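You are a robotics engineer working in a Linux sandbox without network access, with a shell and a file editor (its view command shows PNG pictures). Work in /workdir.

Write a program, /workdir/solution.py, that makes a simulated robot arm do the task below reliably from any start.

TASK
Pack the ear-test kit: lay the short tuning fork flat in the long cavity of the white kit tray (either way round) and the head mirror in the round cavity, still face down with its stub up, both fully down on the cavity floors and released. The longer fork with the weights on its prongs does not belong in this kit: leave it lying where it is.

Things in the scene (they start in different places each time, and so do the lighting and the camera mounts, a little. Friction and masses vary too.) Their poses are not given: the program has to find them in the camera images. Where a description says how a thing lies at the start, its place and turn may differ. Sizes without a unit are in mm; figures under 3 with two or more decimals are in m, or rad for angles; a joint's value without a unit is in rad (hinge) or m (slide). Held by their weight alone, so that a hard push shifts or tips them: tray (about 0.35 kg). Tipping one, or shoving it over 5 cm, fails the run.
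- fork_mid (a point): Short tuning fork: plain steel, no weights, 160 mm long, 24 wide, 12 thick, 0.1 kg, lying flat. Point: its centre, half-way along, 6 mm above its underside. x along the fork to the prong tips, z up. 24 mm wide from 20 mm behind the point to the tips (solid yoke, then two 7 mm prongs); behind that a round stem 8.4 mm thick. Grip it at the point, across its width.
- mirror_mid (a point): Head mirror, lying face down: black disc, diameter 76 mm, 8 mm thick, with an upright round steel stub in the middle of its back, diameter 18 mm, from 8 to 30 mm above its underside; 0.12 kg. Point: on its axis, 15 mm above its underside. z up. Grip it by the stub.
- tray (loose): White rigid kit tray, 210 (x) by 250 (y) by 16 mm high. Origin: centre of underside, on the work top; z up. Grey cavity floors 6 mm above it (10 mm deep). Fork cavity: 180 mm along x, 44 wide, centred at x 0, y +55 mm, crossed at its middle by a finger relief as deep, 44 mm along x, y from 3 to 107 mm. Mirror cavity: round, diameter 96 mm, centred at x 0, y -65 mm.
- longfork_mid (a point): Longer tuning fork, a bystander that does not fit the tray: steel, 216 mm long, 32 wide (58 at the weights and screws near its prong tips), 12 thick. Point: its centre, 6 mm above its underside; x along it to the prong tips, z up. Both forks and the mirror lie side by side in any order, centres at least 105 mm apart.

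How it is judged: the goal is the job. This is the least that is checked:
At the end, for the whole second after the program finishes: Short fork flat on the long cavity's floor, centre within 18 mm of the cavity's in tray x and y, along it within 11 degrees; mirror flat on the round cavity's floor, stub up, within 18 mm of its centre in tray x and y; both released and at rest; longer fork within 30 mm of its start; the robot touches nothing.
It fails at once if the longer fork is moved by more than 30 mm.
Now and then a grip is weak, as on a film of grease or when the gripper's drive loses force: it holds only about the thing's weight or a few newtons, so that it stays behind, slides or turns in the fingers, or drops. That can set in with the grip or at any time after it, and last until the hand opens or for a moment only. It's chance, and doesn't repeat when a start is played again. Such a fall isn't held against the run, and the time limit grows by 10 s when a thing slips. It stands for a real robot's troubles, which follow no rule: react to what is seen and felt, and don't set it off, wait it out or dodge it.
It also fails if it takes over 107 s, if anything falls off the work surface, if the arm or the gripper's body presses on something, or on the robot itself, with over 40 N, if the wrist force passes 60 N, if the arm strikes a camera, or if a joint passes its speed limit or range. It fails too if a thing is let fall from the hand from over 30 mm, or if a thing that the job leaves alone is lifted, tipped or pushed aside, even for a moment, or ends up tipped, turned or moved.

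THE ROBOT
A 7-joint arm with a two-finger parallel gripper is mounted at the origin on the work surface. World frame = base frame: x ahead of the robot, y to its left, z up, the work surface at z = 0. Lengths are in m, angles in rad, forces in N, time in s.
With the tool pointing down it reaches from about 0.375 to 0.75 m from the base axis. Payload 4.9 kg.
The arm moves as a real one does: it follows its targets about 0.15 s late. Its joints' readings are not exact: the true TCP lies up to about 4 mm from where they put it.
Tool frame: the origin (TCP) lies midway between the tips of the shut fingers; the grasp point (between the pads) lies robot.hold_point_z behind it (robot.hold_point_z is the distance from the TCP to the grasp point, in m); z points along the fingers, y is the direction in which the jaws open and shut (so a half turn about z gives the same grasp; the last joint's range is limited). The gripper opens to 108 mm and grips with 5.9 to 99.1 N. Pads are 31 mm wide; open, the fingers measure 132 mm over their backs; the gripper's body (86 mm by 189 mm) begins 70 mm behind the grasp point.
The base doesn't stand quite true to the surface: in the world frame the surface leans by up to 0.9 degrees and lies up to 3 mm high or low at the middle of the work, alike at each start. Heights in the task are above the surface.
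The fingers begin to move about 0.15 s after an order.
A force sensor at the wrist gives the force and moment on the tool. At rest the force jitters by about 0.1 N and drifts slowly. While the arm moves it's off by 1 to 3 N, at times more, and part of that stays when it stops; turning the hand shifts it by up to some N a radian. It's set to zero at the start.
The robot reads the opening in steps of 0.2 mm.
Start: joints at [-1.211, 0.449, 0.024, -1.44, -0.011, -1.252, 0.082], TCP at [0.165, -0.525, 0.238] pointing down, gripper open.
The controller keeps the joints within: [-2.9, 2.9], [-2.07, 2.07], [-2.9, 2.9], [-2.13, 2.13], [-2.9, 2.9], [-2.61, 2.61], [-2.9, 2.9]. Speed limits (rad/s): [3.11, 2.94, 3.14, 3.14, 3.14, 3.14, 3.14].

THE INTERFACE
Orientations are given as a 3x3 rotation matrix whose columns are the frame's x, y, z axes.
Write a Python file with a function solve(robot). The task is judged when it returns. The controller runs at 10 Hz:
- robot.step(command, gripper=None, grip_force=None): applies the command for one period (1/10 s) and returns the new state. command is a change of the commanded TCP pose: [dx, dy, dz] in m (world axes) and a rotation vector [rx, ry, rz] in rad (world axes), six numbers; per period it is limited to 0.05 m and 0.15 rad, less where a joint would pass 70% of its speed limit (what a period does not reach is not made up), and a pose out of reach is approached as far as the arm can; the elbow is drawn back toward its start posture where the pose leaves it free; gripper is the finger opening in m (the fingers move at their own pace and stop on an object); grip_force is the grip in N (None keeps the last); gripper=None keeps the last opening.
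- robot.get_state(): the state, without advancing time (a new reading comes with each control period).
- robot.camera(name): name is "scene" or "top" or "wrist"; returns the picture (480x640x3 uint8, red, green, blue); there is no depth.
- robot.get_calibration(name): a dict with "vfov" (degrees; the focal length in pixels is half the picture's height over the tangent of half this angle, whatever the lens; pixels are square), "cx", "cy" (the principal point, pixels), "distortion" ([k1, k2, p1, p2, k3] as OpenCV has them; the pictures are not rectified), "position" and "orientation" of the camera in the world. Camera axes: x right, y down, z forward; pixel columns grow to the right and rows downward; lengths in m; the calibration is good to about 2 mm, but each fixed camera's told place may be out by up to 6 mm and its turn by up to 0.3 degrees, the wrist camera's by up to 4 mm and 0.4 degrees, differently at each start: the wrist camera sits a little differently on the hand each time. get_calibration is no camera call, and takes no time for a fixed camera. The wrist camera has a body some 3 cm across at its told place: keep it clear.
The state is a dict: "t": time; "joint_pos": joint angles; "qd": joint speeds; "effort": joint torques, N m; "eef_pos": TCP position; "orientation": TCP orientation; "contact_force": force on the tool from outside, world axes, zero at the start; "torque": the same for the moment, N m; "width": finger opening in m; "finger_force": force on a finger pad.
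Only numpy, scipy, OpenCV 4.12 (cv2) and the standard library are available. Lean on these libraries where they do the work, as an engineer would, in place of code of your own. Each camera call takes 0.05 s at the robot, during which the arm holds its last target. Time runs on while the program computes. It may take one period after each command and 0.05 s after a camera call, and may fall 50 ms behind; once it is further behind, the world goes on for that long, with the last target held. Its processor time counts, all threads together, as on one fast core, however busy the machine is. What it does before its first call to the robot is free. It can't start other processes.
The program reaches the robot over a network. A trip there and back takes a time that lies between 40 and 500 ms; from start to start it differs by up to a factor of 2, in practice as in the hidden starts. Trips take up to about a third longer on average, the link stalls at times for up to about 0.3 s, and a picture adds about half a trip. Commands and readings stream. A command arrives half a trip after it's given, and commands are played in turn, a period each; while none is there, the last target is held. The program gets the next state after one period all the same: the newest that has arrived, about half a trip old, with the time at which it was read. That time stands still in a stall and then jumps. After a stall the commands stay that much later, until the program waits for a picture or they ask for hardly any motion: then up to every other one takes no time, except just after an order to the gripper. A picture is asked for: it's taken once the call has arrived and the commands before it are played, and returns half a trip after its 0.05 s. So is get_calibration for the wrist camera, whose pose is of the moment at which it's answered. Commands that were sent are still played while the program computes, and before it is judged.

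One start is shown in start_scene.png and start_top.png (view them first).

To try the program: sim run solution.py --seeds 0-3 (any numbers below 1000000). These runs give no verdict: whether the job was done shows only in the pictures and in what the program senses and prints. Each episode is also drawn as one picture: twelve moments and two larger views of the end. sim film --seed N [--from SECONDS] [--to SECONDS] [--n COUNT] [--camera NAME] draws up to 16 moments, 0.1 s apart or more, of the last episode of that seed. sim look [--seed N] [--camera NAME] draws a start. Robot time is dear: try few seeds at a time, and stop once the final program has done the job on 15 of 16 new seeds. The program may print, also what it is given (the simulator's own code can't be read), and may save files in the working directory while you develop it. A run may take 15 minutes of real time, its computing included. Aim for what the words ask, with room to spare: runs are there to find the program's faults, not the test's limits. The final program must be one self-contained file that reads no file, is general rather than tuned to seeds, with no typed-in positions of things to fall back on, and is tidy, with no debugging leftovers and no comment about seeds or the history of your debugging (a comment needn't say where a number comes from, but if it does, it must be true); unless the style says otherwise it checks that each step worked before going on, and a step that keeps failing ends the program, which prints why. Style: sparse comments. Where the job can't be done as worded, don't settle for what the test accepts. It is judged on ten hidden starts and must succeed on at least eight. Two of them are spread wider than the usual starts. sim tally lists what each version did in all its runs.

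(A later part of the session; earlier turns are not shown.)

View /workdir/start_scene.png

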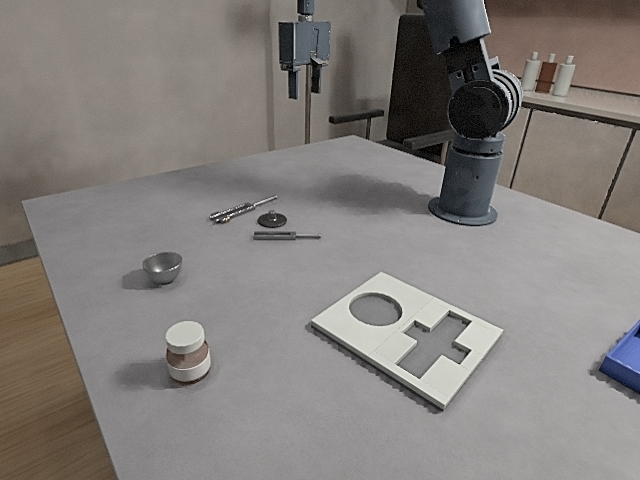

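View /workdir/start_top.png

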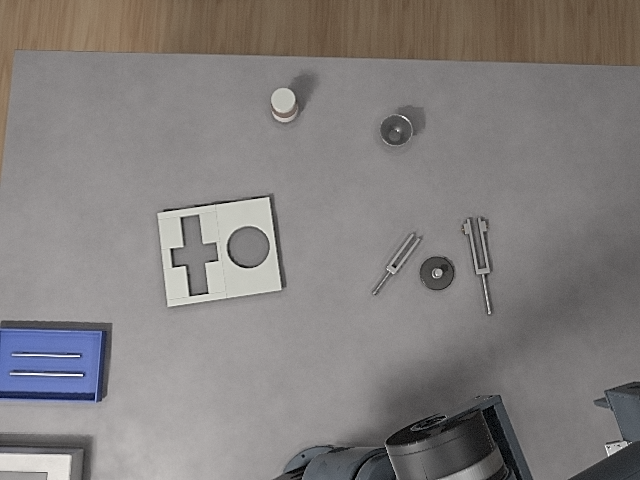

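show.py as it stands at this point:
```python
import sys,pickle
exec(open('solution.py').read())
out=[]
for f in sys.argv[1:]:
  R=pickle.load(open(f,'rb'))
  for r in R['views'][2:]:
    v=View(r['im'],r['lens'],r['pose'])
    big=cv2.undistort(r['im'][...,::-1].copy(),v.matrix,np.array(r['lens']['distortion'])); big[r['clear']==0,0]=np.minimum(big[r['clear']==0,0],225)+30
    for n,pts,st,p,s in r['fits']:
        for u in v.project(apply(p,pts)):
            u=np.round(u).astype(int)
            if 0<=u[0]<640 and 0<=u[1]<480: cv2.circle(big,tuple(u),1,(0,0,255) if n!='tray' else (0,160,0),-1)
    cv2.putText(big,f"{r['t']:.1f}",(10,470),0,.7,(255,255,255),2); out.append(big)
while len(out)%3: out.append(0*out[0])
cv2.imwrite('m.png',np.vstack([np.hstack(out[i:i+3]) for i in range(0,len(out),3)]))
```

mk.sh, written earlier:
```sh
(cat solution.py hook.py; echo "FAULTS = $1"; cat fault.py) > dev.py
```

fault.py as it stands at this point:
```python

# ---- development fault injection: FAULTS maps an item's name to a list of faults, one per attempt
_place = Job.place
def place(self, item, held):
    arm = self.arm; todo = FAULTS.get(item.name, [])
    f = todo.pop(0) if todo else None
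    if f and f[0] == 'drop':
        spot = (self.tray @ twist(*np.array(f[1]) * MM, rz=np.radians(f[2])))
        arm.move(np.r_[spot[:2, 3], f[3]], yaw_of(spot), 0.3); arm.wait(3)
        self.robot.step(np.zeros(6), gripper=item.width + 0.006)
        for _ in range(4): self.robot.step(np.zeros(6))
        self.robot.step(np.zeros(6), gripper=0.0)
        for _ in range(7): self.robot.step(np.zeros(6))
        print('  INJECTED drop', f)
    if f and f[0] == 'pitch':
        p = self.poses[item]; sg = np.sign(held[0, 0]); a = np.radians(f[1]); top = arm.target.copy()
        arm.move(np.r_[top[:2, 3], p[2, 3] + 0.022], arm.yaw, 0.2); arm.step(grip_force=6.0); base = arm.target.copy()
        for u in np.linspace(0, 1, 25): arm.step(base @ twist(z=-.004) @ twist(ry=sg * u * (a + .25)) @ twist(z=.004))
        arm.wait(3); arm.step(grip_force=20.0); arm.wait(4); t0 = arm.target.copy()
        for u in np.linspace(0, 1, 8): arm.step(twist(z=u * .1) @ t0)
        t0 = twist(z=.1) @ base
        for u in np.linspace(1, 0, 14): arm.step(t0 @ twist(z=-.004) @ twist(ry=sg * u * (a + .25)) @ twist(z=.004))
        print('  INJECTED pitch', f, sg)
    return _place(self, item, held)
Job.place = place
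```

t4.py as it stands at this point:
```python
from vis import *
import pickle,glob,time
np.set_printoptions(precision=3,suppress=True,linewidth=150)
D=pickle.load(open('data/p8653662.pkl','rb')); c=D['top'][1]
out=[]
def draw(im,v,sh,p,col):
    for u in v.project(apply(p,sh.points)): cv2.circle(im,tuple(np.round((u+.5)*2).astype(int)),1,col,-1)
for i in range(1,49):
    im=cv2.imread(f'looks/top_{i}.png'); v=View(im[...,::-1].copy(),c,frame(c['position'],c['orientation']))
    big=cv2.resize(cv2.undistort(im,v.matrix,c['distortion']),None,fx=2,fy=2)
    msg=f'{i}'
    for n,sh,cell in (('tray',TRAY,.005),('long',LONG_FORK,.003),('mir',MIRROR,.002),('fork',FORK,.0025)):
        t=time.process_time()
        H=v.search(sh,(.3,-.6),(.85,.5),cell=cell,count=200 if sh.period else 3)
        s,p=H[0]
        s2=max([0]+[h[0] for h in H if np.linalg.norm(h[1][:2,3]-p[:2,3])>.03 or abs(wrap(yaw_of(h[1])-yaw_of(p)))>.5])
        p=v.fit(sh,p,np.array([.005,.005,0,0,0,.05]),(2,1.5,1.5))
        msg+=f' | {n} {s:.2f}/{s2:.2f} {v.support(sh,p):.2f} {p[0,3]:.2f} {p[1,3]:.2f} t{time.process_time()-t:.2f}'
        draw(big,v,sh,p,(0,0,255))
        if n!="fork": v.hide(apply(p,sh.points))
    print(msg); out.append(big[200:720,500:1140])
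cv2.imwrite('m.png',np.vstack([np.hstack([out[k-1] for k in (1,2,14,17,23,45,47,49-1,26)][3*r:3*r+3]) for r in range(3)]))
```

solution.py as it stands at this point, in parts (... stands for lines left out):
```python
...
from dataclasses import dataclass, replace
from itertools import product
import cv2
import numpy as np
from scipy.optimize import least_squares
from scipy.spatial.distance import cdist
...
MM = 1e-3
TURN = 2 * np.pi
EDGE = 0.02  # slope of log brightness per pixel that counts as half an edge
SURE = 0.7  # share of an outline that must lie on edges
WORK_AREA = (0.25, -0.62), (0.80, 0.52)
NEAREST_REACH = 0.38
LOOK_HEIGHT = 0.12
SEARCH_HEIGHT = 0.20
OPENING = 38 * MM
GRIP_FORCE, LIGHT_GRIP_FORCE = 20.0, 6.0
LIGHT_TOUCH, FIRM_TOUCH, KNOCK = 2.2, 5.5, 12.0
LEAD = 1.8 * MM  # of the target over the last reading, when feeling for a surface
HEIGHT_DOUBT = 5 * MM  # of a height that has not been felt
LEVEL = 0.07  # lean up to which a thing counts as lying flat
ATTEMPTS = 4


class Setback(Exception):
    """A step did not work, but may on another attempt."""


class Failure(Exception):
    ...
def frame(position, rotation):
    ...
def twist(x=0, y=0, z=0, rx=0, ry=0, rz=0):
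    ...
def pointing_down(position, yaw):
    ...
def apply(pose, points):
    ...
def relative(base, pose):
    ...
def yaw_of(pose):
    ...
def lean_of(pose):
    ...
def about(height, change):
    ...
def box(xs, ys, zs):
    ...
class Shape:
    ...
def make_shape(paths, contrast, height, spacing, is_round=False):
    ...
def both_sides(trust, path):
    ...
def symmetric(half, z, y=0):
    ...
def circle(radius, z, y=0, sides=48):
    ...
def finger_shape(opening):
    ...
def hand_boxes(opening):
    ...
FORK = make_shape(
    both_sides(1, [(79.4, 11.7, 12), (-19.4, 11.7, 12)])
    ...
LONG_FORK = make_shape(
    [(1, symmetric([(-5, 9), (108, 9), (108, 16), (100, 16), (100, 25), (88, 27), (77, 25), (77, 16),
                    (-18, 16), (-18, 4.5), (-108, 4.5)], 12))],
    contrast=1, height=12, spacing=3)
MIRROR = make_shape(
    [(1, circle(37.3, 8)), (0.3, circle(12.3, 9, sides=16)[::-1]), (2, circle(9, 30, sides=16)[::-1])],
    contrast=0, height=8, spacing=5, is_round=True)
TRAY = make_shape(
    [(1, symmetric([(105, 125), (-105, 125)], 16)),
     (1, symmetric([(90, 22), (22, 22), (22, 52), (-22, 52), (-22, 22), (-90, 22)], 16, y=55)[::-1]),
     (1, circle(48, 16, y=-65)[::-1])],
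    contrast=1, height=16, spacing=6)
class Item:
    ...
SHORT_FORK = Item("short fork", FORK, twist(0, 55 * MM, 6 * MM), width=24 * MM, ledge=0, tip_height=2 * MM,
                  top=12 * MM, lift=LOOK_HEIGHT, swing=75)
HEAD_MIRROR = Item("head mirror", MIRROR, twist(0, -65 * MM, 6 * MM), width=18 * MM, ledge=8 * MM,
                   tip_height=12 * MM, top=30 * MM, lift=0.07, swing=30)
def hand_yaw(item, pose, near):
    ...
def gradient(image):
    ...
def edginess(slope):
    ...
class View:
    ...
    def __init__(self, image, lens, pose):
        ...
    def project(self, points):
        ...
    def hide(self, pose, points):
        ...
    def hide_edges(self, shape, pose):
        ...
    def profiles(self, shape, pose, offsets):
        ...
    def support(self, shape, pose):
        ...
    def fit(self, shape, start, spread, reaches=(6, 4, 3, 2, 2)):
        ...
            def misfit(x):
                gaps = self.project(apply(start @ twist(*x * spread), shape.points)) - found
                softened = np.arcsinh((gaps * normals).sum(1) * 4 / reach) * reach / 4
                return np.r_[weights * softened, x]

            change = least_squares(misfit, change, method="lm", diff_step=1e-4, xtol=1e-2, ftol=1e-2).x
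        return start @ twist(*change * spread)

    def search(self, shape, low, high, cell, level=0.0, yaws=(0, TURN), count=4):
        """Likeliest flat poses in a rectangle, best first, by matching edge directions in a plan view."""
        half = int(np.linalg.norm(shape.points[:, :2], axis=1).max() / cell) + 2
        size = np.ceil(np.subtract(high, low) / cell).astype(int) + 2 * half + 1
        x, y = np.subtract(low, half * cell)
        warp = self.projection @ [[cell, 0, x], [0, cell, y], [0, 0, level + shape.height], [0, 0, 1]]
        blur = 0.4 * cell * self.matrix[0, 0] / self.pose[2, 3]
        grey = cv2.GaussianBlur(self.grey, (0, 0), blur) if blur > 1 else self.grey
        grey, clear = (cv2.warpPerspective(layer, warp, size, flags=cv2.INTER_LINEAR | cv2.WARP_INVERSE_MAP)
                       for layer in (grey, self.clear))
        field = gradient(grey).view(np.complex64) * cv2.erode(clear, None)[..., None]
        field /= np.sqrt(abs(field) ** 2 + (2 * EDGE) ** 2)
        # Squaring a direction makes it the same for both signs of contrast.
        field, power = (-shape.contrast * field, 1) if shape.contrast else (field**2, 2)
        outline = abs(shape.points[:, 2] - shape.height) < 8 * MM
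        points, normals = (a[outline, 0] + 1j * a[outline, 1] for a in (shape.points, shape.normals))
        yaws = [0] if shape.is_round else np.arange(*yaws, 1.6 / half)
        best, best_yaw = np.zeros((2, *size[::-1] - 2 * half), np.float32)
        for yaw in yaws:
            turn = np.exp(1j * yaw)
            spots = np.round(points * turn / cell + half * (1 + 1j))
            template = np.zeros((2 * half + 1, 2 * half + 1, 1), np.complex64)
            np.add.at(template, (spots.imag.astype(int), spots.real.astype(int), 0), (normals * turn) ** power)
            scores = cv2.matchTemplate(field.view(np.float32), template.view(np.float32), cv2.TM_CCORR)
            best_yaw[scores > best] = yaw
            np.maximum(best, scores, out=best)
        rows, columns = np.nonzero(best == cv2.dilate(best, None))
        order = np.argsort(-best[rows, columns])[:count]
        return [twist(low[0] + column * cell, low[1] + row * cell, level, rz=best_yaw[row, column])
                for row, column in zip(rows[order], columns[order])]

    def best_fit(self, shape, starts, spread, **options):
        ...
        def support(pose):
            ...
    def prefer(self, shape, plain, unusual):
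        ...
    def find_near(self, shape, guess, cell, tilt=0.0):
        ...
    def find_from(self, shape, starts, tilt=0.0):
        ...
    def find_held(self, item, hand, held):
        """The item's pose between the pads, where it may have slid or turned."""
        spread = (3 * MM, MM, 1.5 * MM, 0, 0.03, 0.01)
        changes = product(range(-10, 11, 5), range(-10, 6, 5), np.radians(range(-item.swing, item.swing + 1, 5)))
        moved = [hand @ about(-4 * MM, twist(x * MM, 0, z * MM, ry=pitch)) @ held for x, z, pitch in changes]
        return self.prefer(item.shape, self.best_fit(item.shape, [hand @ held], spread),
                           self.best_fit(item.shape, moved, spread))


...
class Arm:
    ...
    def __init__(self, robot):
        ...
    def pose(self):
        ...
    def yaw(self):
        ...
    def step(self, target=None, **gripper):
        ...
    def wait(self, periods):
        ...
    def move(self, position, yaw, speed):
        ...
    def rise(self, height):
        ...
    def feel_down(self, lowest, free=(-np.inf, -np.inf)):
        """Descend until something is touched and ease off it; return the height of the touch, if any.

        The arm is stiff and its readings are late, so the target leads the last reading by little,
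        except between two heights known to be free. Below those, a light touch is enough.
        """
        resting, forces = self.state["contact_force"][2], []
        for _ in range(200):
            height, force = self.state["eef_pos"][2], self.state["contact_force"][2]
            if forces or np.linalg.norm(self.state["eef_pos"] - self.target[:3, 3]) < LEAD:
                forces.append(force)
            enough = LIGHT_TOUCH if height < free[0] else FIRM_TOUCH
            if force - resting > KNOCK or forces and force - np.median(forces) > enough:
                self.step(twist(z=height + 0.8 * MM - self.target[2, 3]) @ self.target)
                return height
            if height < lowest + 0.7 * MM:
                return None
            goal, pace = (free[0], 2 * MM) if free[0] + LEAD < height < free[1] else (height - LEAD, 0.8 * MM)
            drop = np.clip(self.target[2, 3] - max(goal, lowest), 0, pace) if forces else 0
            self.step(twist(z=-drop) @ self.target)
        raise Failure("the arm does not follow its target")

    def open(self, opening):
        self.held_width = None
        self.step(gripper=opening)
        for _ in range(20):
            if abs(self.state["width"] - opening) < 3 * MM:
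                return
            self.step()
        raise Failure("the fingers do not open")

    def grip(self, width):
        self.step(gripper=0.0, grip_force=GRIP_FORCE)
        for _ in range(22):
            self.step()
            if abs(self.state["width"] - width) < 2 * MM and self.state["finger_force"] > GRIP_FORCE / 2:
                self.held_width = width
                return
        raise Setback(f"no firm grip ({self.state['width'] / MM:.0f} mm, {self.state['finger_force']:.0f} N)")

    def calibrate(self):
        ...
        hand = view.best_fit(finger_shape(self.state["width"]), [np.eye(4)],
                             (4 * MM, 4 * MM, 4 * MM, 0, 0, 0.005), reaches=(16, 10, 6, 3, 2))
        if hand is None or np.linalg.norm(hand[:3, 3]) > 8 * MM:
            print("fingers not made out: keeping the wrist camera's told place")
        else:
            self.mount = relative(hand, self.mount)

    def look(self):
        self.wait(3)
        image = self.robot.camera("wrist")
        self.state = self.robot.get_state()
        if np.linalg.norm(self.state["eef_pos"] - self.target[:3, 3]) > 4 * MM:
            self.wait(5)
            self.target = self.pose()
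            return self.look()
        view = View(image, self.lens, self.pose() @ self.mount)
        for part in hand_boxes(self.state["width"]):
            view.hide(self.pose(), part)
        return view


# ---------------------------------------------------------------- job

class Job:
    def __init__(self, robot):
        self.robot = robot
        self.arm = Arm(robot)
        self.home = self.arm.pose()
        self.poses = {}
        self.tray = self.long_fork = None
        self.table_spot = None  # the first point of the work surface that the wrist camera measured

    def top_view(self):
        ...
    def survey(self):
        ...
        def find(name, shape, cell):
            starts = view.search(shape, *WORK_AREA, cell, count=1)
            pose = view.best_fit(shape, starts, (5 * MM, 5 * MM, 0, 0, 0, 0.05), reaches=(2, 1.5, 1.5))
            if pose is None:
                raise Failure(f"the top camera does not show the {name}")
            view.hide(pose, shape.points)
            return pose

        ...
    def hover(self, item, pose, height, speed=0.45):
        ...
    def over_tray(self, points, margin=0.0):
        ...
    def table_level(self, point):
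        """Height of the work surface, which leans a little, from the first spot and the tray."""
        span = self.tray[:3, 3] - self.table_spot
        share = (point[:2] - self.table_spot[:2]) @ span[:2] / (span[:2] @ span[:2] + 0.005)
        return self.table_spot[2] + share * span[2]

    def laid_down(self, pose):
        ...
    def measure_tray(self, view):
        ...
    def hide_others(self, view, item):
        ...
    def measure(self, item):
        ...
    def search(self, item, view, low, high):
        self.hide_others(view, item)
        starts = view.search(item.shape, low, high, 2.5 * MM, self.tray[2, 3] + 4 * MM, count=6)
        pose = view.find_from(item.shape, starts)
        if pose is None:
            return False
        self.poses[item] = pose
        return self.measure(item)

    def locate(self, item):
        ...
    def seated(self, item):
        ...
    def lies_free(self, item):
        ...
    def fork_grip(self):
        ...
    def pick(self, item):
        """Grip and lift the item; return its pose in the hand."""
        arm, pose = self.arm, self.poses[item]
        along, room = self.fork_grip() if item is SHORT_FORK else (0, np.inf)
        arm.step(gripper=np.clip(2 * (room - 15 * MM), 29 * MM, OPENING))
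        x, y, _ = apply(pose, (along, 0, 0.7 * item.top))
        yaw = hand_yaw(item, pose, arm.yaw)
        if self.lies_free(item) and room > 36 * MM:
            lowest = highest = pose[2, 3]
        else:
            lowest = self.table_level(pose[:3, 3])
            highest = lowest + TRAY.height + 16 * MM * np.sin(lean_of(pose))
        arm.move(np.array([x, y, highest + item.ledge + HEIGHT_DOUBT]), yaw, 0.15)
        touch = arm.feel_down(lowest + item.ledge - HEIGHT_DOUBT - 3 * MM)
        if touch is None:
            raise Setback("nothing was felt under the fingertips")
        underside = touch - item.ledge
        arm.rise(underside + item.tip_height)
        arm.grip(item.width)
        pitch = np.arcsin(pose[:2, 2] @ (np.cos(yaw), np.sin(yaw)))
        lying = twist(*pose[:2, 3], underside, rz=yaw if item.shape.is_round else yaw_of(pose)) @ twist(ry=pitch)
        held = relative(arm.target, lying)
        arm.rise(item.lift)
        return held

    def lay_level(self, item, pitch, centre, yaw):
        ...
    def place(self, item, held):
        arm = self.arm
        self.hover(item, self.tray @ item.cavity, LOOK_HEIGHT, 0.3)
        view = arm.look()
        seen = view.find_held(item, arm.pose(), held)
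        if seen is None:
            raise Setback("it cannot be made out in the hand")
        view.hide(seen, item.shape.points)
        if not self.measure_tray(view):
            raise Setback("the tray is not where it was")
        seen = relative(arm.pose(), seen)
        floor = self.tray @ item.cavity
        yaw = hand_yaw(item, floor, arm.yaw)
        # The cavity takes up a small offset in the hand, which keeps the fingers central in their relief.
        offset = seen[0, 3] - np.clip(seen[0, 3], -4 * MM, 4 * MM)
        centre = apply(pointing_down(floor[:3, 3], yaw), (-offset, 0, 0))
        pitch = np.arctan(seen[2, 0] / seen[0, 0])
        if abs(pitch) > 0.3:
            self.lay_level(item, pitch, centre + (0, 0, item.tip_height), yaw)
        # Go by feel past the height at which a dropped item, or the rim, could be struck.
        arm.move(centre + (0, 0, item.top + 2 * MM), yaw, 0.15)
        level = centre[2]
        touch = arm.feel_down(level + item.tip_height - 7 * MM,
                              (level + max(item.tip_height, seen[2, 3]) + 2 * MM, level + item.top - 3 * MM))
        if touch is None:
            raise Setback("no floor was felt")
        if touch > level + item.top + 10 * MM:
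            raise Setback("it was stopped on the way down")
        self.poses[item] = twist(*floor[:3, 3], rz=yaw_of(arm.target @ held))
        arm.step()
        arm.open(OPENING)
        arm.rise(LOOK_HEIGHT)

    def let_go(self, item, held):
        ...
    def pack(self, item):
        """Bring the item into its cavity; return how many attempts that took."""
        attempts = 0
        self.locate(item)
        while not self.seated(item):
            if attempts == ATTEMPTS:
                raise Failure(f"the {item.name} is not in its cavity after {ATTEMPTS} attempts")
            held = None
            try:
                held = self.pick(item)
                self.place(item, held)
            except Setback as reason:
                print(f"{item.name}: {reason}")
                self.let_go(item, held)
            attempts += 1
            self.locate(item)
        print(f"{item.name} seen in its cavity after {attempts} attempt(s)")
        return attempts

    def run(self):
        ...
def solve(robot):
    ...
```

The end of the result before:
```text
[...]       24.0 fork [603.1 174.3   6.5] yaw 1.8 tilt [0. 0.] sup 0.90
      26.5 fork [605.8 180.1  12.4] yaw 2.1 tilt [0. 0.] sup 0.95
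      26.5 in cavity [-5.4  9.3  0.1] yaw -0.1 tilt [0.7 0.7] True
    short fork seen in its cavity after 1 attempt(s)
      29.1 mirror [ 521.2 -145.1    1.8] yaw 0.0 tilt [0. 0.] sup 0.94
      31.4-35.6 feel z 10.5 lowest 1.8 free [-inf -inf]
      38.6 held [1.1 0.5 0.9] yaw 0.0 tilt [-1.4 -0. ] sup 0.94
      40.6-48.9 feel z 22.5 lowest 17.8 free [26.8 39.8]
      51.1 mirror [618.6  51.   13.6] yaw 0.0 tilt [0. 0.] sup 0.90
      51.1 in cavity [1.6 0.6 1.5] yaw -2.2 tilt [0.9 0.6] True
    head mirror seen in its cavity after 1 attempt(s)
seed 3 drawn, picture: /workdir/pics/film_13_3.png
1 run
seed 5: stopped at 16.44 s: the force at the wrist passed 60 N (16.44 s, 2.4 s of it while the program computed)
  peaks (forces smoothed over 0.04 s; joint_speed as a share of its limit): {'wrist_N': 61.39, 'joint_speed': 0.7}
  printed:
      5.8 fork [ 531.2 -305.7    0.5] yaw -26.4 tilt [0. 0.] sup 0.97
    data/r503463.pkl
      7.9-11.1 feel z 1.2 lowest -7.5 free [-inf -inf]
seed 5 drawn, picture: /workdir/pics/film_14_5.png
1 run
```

```bash
cd /workdir; python3 show.py data/r183916.pkl; sim film --seed 5 --from 13 --to 16.4 --n 8 --camera scene
```

View /workdir/m.png

View /workdir/pics/part_3_5.png

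```text
picture: /workdir/pics/part_3_5.png
```

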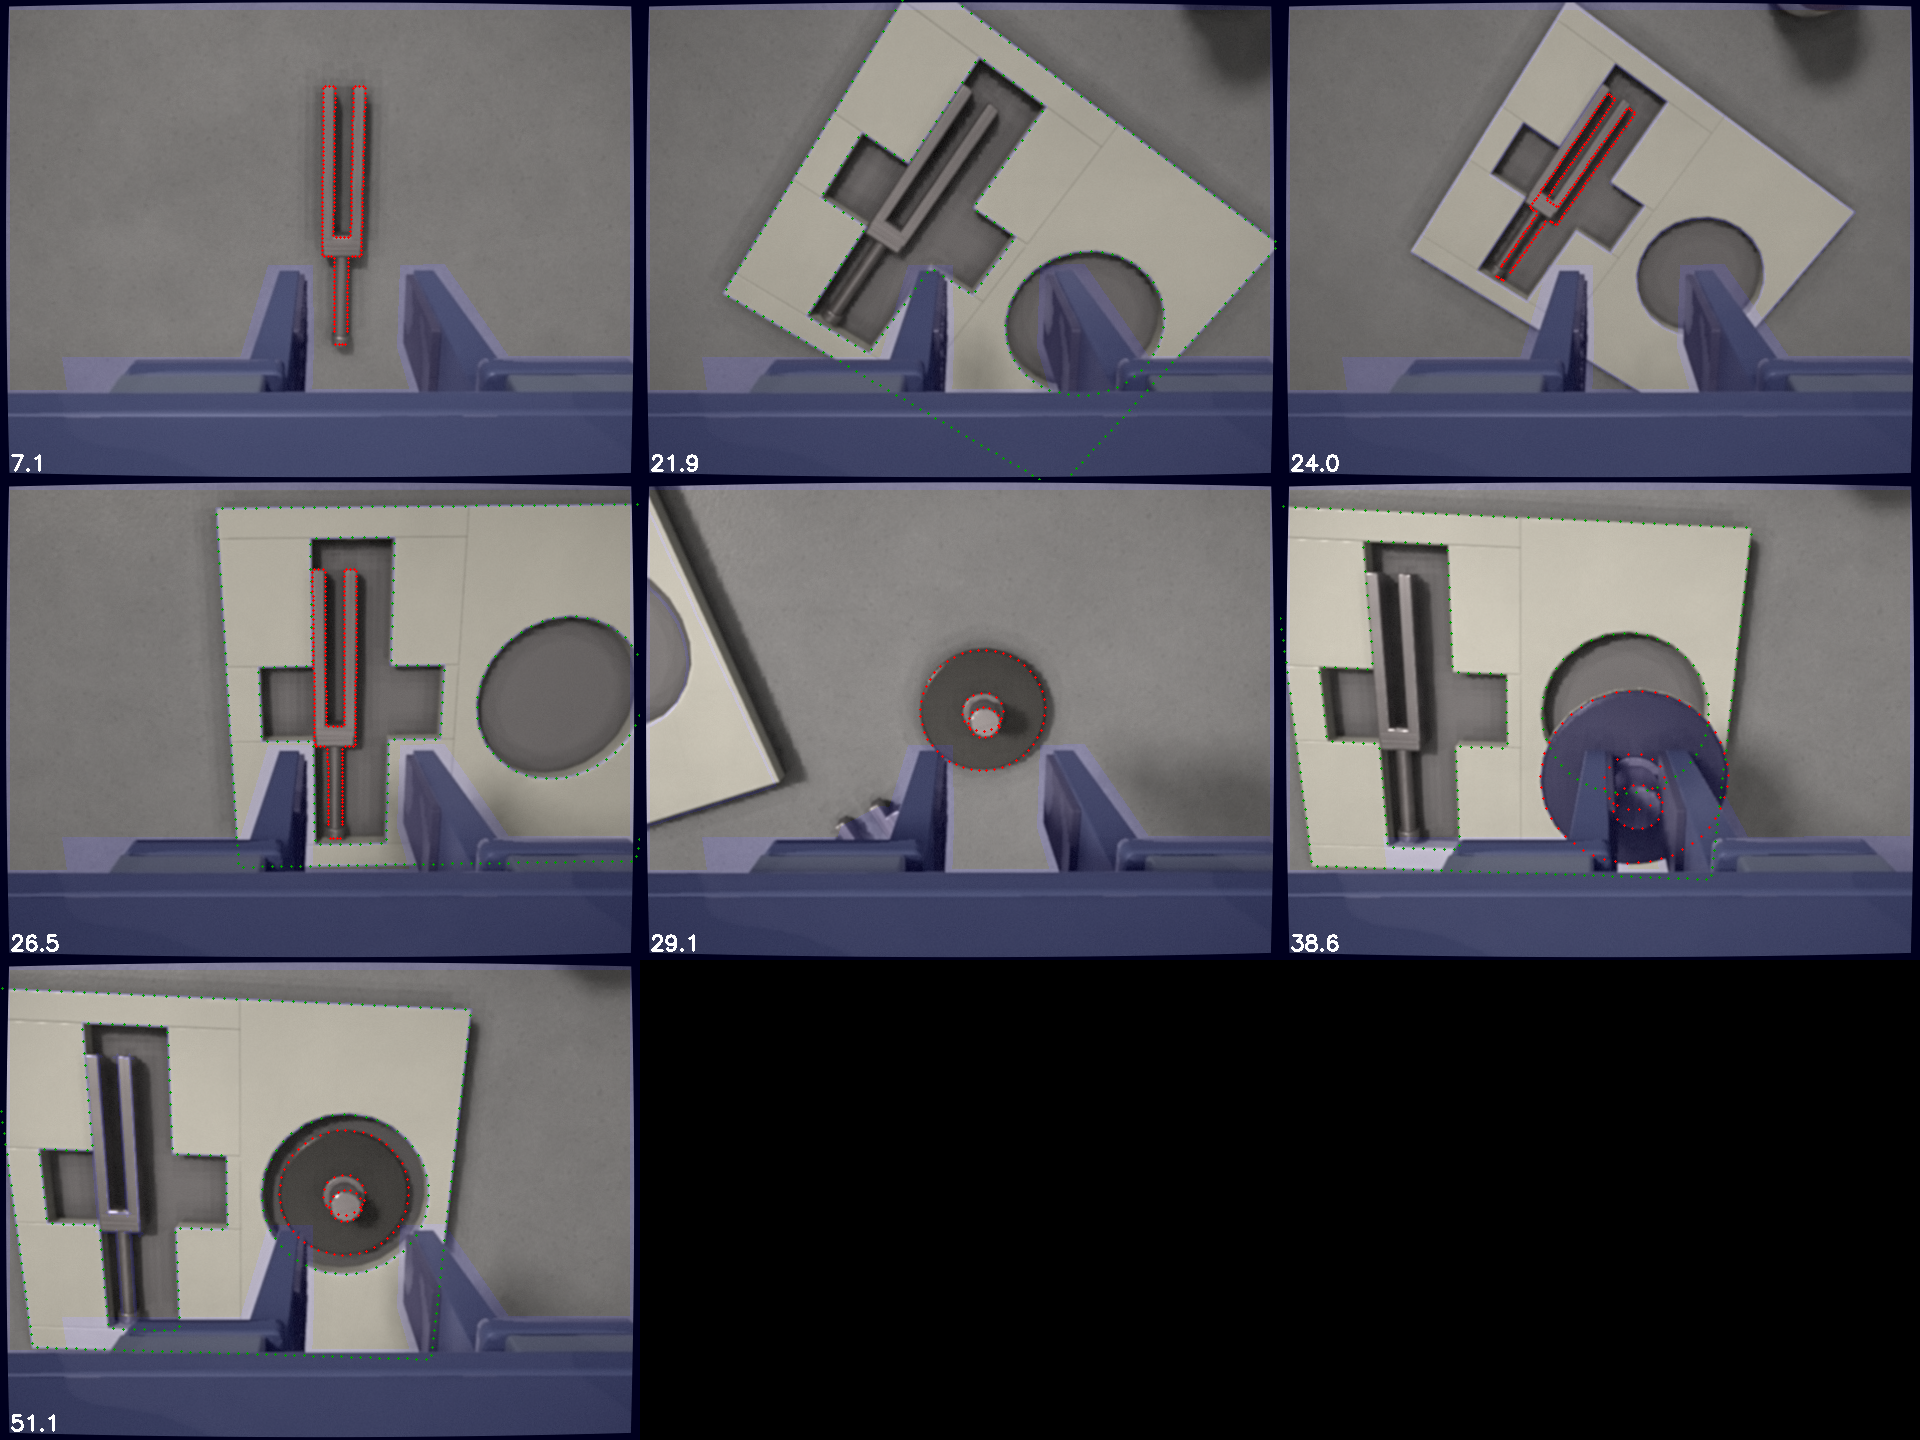

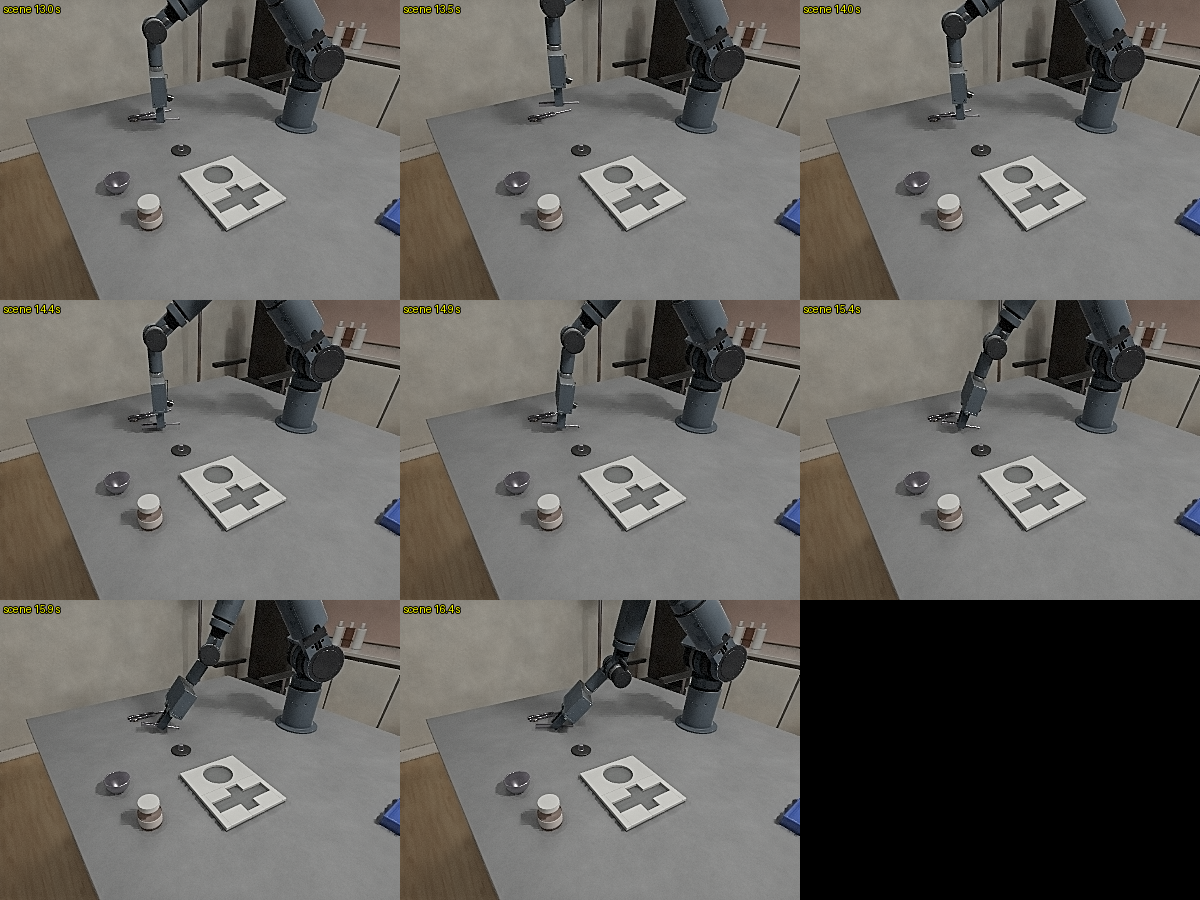

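```bash
cd /workdir; sed -i 's/np.linspace(0, 1, 25)/np.linspace(0, 1, 45)/; s/np.linspace(1, 0, 14)/np.linspace(1, 0, 25)/' fault.py; sed -i 's/yaws=(0, TURN), count=4/yaws=(0, TURN), count=6/; s/self.tray\[2, 3\] + 4 \* MM, count=6)/self.tray[2, 3] + 4 * MM)/' solution.py
sh mk.sh "{'short fork':[('pitch',35)],'head mirror':[('drop',(-20,-150,0),0,.07)]}"; sim run dev.py --seeds 41
sh mk.sh "{'short fork':[('drop',(-20,-110,0),60,.11)]}"; sim run dev.py --seeds 6
sh mk.sh "{'head mirror':[('drop',(15,-85,0),0,.08)]}"; sim run dev.py --seeds 7
```

```text
seed 41: ran (94.73 s, 4.24 s of it while the program computed)
  peaks (forces smoothed over 0.04 s; joint_speed as a share of its limit): {'wrist_N': 22.83, 'joint_speed': 0.35}
  printed:
      5.7 fork [ 483.7 -268.9    0.1] yaw 143.0 tilt [0. 0.] sup 0.95
    data/r431867.pkl
      7.9-11.1 feel z 1.3 lowest -7.9 free [-inf -inf]
      INJECTED pitch ('pitch', 35) -1.0
      26.0 held [-16.8  -0.1  -3.1] yaw -0.5 tilt [53.2  0. ] sup 0.90
      31.0-34.6 feel z 23.0 lowest 7.9 free [20.1 21.9]
      36.7 fork [640.4 339.7  19.4] yaw -171.4 tilt [0. 0.] sup 0.94
      36.7 in cavity [-13.3  -0.1   6.4] yaw 180.0 tilt [1.  0.8] False
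      38.8-42.3 feel z 23.5 lowest -1.1 free [-inf -inf]
      44.4 held [ 0.7 -0.2 -3.6] yaw 0.1 tilt [-2. -0.] sup 0.86
      46.4-50.7 feel z 20.8 lowest 8.6 free [21.2 22.6]
      52.8 fork [653.  341.4  13. ] yaw -171.3 tilt [0. 0.] sup 0.96
      52.8 in cavity [-0.2 -0.2 -0. ] yaw -180.0 tilt [1.1 0.9] True
    short fork seen in its cavity after 2 attempt(s)
      55.5 mirror [ 541.1 -115.5    1.8] yaw 0.0 tilt [0. 0.] sup 0.95
      57.7-61.0 feel z 10.8 lowest 1.8 free [-inf -inf]
      INJECTED drop ('drop', (-20, -150, 0), 0, 0.07)
    head mirror: it slipped from the grip
      68.3 mirror [663.4 132.3   4.7] yaw 0.4 tilt [  1.8 -13.9] sup 0.86
      71.4-78.3 feel z 24.9 lowest 3.9 free [-inf -inf]
      81.9 held [ 2.9  0.1 -1. ] yaw -0.0 tilt [-1.3  0. ] sup 0.95
      83.7-88.2 feel z 33.0 lowest 18.1 free [27.3 40.1]
      90.4 mirror [671.3 220.8  13.5] yaw 0.0 tilt [0. 0.] sup 0.92
      90.4 in cavity [-1.1 -1.5  1.5] yaw -8.7 tilt [0.7 0.1] True
    head mirror seen in its cavity after 2 attempt(s)
      92.2 fork [653.4 341.2  13.5] yaw -171.5 tilt [0. 0.] sup 0.96
      92.2 in cavity [-0.1 -0.2  0.6] yaw -180.0 tilt [0.9 0.8] True
    short fork seen in its cavity after 0 attempt(s)
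seed 41 drawn, picture: /workdir/pics/film_15_41.png
1 run
seed 6: ran (72.92 s, 3.58 s of it while the program computed)
  peaks (forces smoothed over 0.04 s; joint_speed as a share of its limit): {'wrist_N': 32.06, 'joint_speed': 0.39}
  printed:
      6.1 fork [ 518.3 -227.6    1.4] yaw 129.0 tilt [0. 0.] sup 0.97
    data/r251143.pkl
      8.4-12.4 feel z 1.8 lowest -6.6 free [-inf -inf]
      INJECTED drop ('drop', (-20, -110, 0), 60, 0.11)
    short fork: it slipped from the grip
      21.2 fork [533.3  67.   15.1] yaw -114.3 tilt [0. 0.] sup 0.84
      23.4-28.1 feel z 20.1 lowest -2.9 free [-inf -inf]
      31.9 held [-0.8  0.2 -1.1] yaw -0.1 tilt [ 0.8 -0. ] sup 0.84
      34.1-41.6 feel z 14.7 lowest 8.1 free [18.2 22.1]
      43.8 fork [543.3 257.5  13.8] yaw 176.0 tilt [0. 0.] sup 0.98
      43.8 in cavity [ 4.2 -0.   1. ] yaw 179.9 tilt [0.7 1.2] True
    short fork seen in its cavity after 2 attempt(s)
      47.4 mirror [ 368.2 -376.2   -0. ] yaw 0.0 tilt [0. 0.] sup 0.96
      49.7-54.0 feel z 7.7 lowest -0.0 free [-inf -inf]
      58.6 held [1.1 0.5 0.9] yaw -0.0 tilt [-1.  0.] sup 0.97
      60.5-68.0 feel z 22.8 lowest 16.8 free [25.8 38.8]
      70.2 mirror [532.1 138.9  13.5] yaw 0.0 tilt [0. 0.] sup 0.87
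      70.2 in cavity [0.2 1.9 2. ] yaw 3.9 tilt [0.6 0.8] True
    head mirror seen in its cavity after 1 attempt(s)
seed 6 drawn, picture: /workdir/pics/film_16_6.png
1 run
seed 7: ran (46.34 s, 3.41 s of it while the program computed)
  peaks (forces smoothed over 0.04 s; joint_speed as a share of its limit): {'wrist_N': 20.21, 'joint_speed': 0.29}
  printed:
      6.1 fork [ 508.4 -319.4   -0. ] yaw -78.3 tilt [0. 0.] sup 0.97
    data/r839153.pkl
      8.4-11.7 feel z 1.0 lowest -8.0 free [-inf -inf]
      16.7 held [ 0.2 -0.4 -1.3] yaw -0.3 tilt [ 1.5 -0. ] sup 0.87
      18.8-25.0 feel z 13.6 lowest 6.4 free [16.7 20.4]
      27.3 fork [443.7 207.9  11.8] yaw -8.5 tilt [0. 0.] sup 0.96
      27.3 in cavity [-0.2  0.7  0.7] yaw -0.4 tilt [0.7 0.8] True
    short fork seen in its cavity after 1 attempt(s)
      30.3 mirror [ 656.2 -279.3    0.1] yaw 0.0 tilt [0. 0.] sup 0.93
      32.5-35.4 feel z 10.1 lowest 0.1 free [-inf -inf]
      INJECTED drop ('drop', (15, -85, 0), 0, 0.08)
    head mirror: it slipped from the grip
      43.6 mirror [432.8  79.8  12.2] yaw 0.0 tilt [0. 0.] sup 0.89
      43.6 in cavity [ 5.7 -5.8  0.9] yaw 7.9 tilt [ 0.5 -0.1] True
    head mirror seen in its cavity after 1 attempt(s)
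seed 7 drawn, picture: /workdir/pics/film_17_7.png
1 run
```

```bash
cd /workdir; python3 - <<'E'
s=open('solution.py').read()
def rep(a,b):
    global s
    assert s.count(a)==1,a; s=s.replace(a,b)
def between(a,b,new):
    global s
    i=s.index(a); j=s.index(b,i); s=s[:i]+new+s[j:]
between("    def look(self):","        view = View(image, self.lens",'''    def look(self):
        for _ in range(3):
            self.wait(3)
            image = self.robot.camera("wrist")
            self.state = self.robot.get_state()
            if self.on_target():
                break
            # The arm is still moving, or has gone as far as it can.
            self.wait(8)
            self.target = self.pose()
        else:
            raise Failure("the arm does not come to rest")
''')
rep("if forces or np.linalg.norm(self.state[\"eef_pos\"] - self.target[:3, 3]) < LEAD:","if forces or self.on_target():")
rep('''    @property
    def yaw''','''    def on_target(self):
        return np.linalg.norm(self.state["eef_pos"] - self.target[:3, 3]) < LEAD

    @property
    def yaw''')
rep("for _ in range(20):","for _ in range(30):")
rep("for _ in range(22):","for _ in range(25):")
rep("self.table_spot = None  # the first point of the work surface that the wrist camera measured","self.table_spot = None  # a point of the work surface, where the short fork lay")
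rep("from the first spot and the tray","from the fork's spot and the tray")
rep('''        if self.lies_free(item) and room > 36 * MM:
''','''        in_the_clear = self.lies_free(item) and room > 36 * MM
        if in_the_clear:
''')
rep('''        underside = touch - item.ledge
''','''        underside = touch - item.ledge
        if in_the_clear and item is SHORT_FORK:
            self.table_spot = np.array([x, y, underside])
''')
rep('''        # The cavity takes up a small offset in the hand, which keeps the fingers central in their relief.
        offset = seen[0, 3] - np.clip(seen[0, 3], -4 * MM, 4 * MM)
        centre = apply(pointing_down(floor[:3, 3], yaw), (-offset, 0, 0))
        pitch = np.arctan(seen[2, 0] / seen[0, 0])
''','''        pitch = np.arctan(seen[2, 0] / seen[0, 0])
        offset = (seen[:3, 3] - (0, 0, PIVOT)) @ (np.cos(pitch), 0, np.sin(pitch))
        # The cavity takes up a small offset in the hand, which keeps the fingers central in their relief.
        offset -= np.clip(offset, -4 * MM, 4 * MM)
        centre = apply(pointing_down(floor[:3, 3], yaw), (-offset, 0, 0))
''')
rep("about(-4 * MM,","about(PIVOT,")
rep("ATTEMPTS = 4\n","PIVOT = -4 * MM  # tool z about which a gripped thing turns\nATTEMPTS = 4\n")
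rep('''        print(f"{item.name} seen in its cavity after {attempts} attempt(s)")
''','''        off_centre = np.hypot(*relative(self.tray @ item.cavity, self.poses[item])[:2, 3])
        print(f"{item.name} seen in its cavity, {off_centre / MM:.1f} mm off centre, after {attempts} attempt(s)")
''')
rep("starts = view.search(shape, *WORK_AREA, cell, count=1)","starts = view.search(shape, *WORK_AREA, cell, count=1)")
open('solution.py','w').write(s)
E
cat > t10.py <<'E'
exec(open('solution.py').read())
import pickle,glob
c=pickle.load(open('data/p8653662.pkl','rb'))['top'][1]
class J(Job):
    def __init__(s,im): s.im=im; s.poses={}
    def top_view(s): s.v=View(s.im,c,frame(c['position'],c['orientation'])); s.w=View(s.im,c,s.v.pose); return s.v
out=[]
for i in range(1,49):
    im=cv2.imread(f'looks/top_{i}.png'); j=J(im[...,::-1].copy()); j.survey()
    T=[(TRAY,j.tray),(replace(MIRROR,contrast=-1),j.poses[HEAD_MIRROR]),(LONG_FORK,j.long_fork),(replace(FORK,contrast=1),j.poses[SHORT_FORK])]
    print(i,[round(float(j.w.support(a,b)),2) for a,b in T],np.round(np.array(j.fork_grip())*1e3),j.lies_free(SHORT_FORK),j.lies_free(HEAD_MIRROR))
    for (a,b),col in zip(T,((0,200,0),(0,255,255),(255,0,0),(0,0,255))):
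        for u in j.w.project(apply(b,a.points)): cv2.circle(im,tuple(np.round(u).astype(int)),1,col,-1)
    out.append(cv2.resize(im[100:370,100:580],None,fx=.66,fy=.66,interpolation=cv2.INTER_AREA))
cv2.imwrite('m.png',np.vstack([np.hstack(out[6*r:6*r+6]) for r in range(8)]))
for f in glob.glob('data/r*.pkl'):
  for r in pickle.load(open(f,'rb'))['views'][2:]:
    for n,_,g,p,s in r['fits']:
      if n=='fork' and r['pose'][2,3]<.33 and abs(p[2,3])<.05:
        v=View(r['im'],r['lens'],r['pose']); v.clear=r['clear']
        p=v.find_near(FORK,twist(*p[:3,3],rz=yaw_of(p)),.0015)
        al=[v.fit(FORK,p@twist(x*MM,y*MM),(.005,.005,.008,0,0,.05)) for x in(-10,0,10) for y in(-17,-10,-7,-4,0,4,7,10,17)]
        A=[(v.support(FORK,a),*relative(p,a)[:3,3]*1e3) for a in al if np.linalg.norm(relative(p,a)[:2,3])>.003]
        print(f,round(r['t']),round(v.support(FORK,p),2),np.round(max(A),2))
E
python3 t10.py
```

View /workdir/m.png

```text
1 [0.99, 0.98, 0.98, 0.97] [   0. 1000.] True True
2 [0.99, 0.99, 0.97, 0.96] [  0. 219.] True True
3 [0.99, 0.98, 0.96, 0.93] [  0. 375.] True True
4 [0.99, 0.99, 0.95, 0.9] [ 0. 89.] True True
5 [0.99, 0.98, 0.96, 0.92] [  0. 143.] True True
6 [0.99, 0.98, 0.97, 0.97] [  0. 170.] True True
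7 [0.99, 0.99, 0.98, 0.94] [  0. 118.] True True
8 [0.99, 0.99, 0.98, 0.99] [   0. 1000.] True True
9 [0.99, 0.99, 0.99, 0.98] [   0. 1000.] True True
10 [0.99, 0.99, 0.96, 0.97] [   0. 1000.] True True
11 [0.99, 0.99, 0.95, 0.92] [  0. 150.] True True
12 [0.99, 0.99, 0.99, 0.98] [  0. 267.] True True
13 [0.99, 0.99, 0.99, 0.98] [  0. 106.] True True
14 [0.99, 0.99, 0.98, 0.97] [ 0. 50.] True True
15 [0.99, 0.98, 0.99, 0.99] [  0. 155.] True True
16 [0.99, 0.99, 0.97, 0.92] [   0. 1000.] True True
17 [0.99, 0.98, 0.93, 0.89] [ 0. 89.] True True
18 [0.99, 0.99, 0.99, 0.97] [   0. 1000.] True True
19 [0.99, 0.99, 0.99, 0.96] [  0. 152.] True True
20 [0.99, 0.98, 0.98, 0.96] [  0. 190.] True True
21 [0.99, 0.99, 0.97, 0.88] [   0. 1000.] True True
22 [0.99, 0.98, 0.99, 0.99] [  0. 158.] True True
23 [0.99, 0.99, 0.99, 0.96] [ 0. 61.] True True
24 [0.99, 0.96, 0.99, 0.99] [  0. 127.] True True
25 [0.99, 0.98, 0.97, 0.96] [ 0. 44.] True True
26 [0.99, 0.98, 0.96, 0.96] [  0. 121.] True True
27 [0.99, 0.98, 0.98, 0.99] [ 0. 80.] True True
28 [0.99, 0.97, 0.99, 0.99] [  0. 278.] True True
29 [0.99, 0.99, 0.99, 0.96] [  0. 183.] True True
30 [0.99, 0.99, 0.99, 0.99] [   0. 1000.] True True
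31 [0.99, 0.97, 0.97, 0.98] [   0. 1000.] True True
32 [0.99, 0.99, 0.97, 0.96] [  0. 121.] True True
33 [0.99, 0.98, 0.98, 0.96] [   0. 1000.] True True
34 [0.99, 0.98, 0.98, 0.95] [ 0. 92.] True True
35 [0.99, 0.98, 0.97, 0.96] [  0. 102.] True True
36 [0.99, 0.97, 0.99, 0.97] [  0. 156.] True True
37 [0.99, 0.98, 0.96, 0.97] [   0. 1000.] True True
38 [0.99, 0.97, 0.99, 0.98] [   0. 1000.] True True
39 [0.99, 0.99, 0.99, 0.99] [  0. 117.] True True
40 [0.99, 0.98, 0.97, 0.94] [   0. 1000.] True True
41 [0.99, 0.98, 0.99, 0.96] [  0. 136.] True True
42 [0.99, 0.98, 0.94, 0.97] [  0. 139.] True True
43 [0.99, 0.99, 0.99, 0.92] [  0. 143.] True True
44 [0.99, 0.99, 0.99, 0.98] [   0. 1000.] True True
45 [0.99, 0.99, 0.98, 0.96] [ 0. 44.] True True
46 [0.99, 0.99, 0.97, 0.93] [  0. 237.] True True
47 [0.99, 0.99, 0.99, 0.99] [ 0. 52.] True True
48 [0.99, 0.99, 0.99, 0.96] [  0. 179.] True True
data/r331877.pkl 8 0.94 [0.78 7.81 0.13 5.61]
data/r331877.pkl 29 0.97 [0.81 6.78 0.1  1.08]
data/r839153.pkl 6 0.97 [0.8  5.86 0.04 1.71]
data/r839153.pkl 27 0.96 [ 0.81  6.24 -0.01  0.05]
data/r251143.pkl 6 0.97 [ 0.83 -9.74 -6.23 -4.59]
data/r251143.pkl 21 0.86 [  0.87   7.49   2.15 -22.48]
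data/r251143.pkl 44 0.98 [ 0.81  6.88 -0.03  1.23]
data/r508071.pkl 8 0.94 [ 0.84  3.75 -0.23 -4.89]
data/r508071.pkl 31 0.97 [ 0.87  0.42 -7.24 -5.76]
data/r527828.pkl 8 0.96 [ 0.76  6.27 -0.    0.35]
data/r527828.pkl 34 0.97 [ 0.82 -8.49  0.15 -4.44]
data/r503463.pkl 6 0.97 [ 0.85  3.9  -0.14 -3.25]
data/r183916.pkl 7 0.89 [ 0.83  3.77 -0.1  -2.25]
data/r183916.pkl 27 0.88 [0.95 2.48 5.72 6.18]
data/r838054.pkl 6 0.98 [ 0.88  2.57 -7.49 -5.58]
data/r838054.pkl 26 0.96 [ 0.84  5.62 -0.04 -0.74]
data/r431867.pkl 6 0.95 [ 0.86 -0.09  3.45  1.28]
data/r431867.pkl 37 0.94 [ 0.86  6.82  0.15 -4.1 ]
data/r431867.pkl 53 0.96 [ 0.87  6.37  0.22 -5.1 ]
data/r431867.pkl 92 0.96 [ 0.88  6.42  0.2  -5.21]
```

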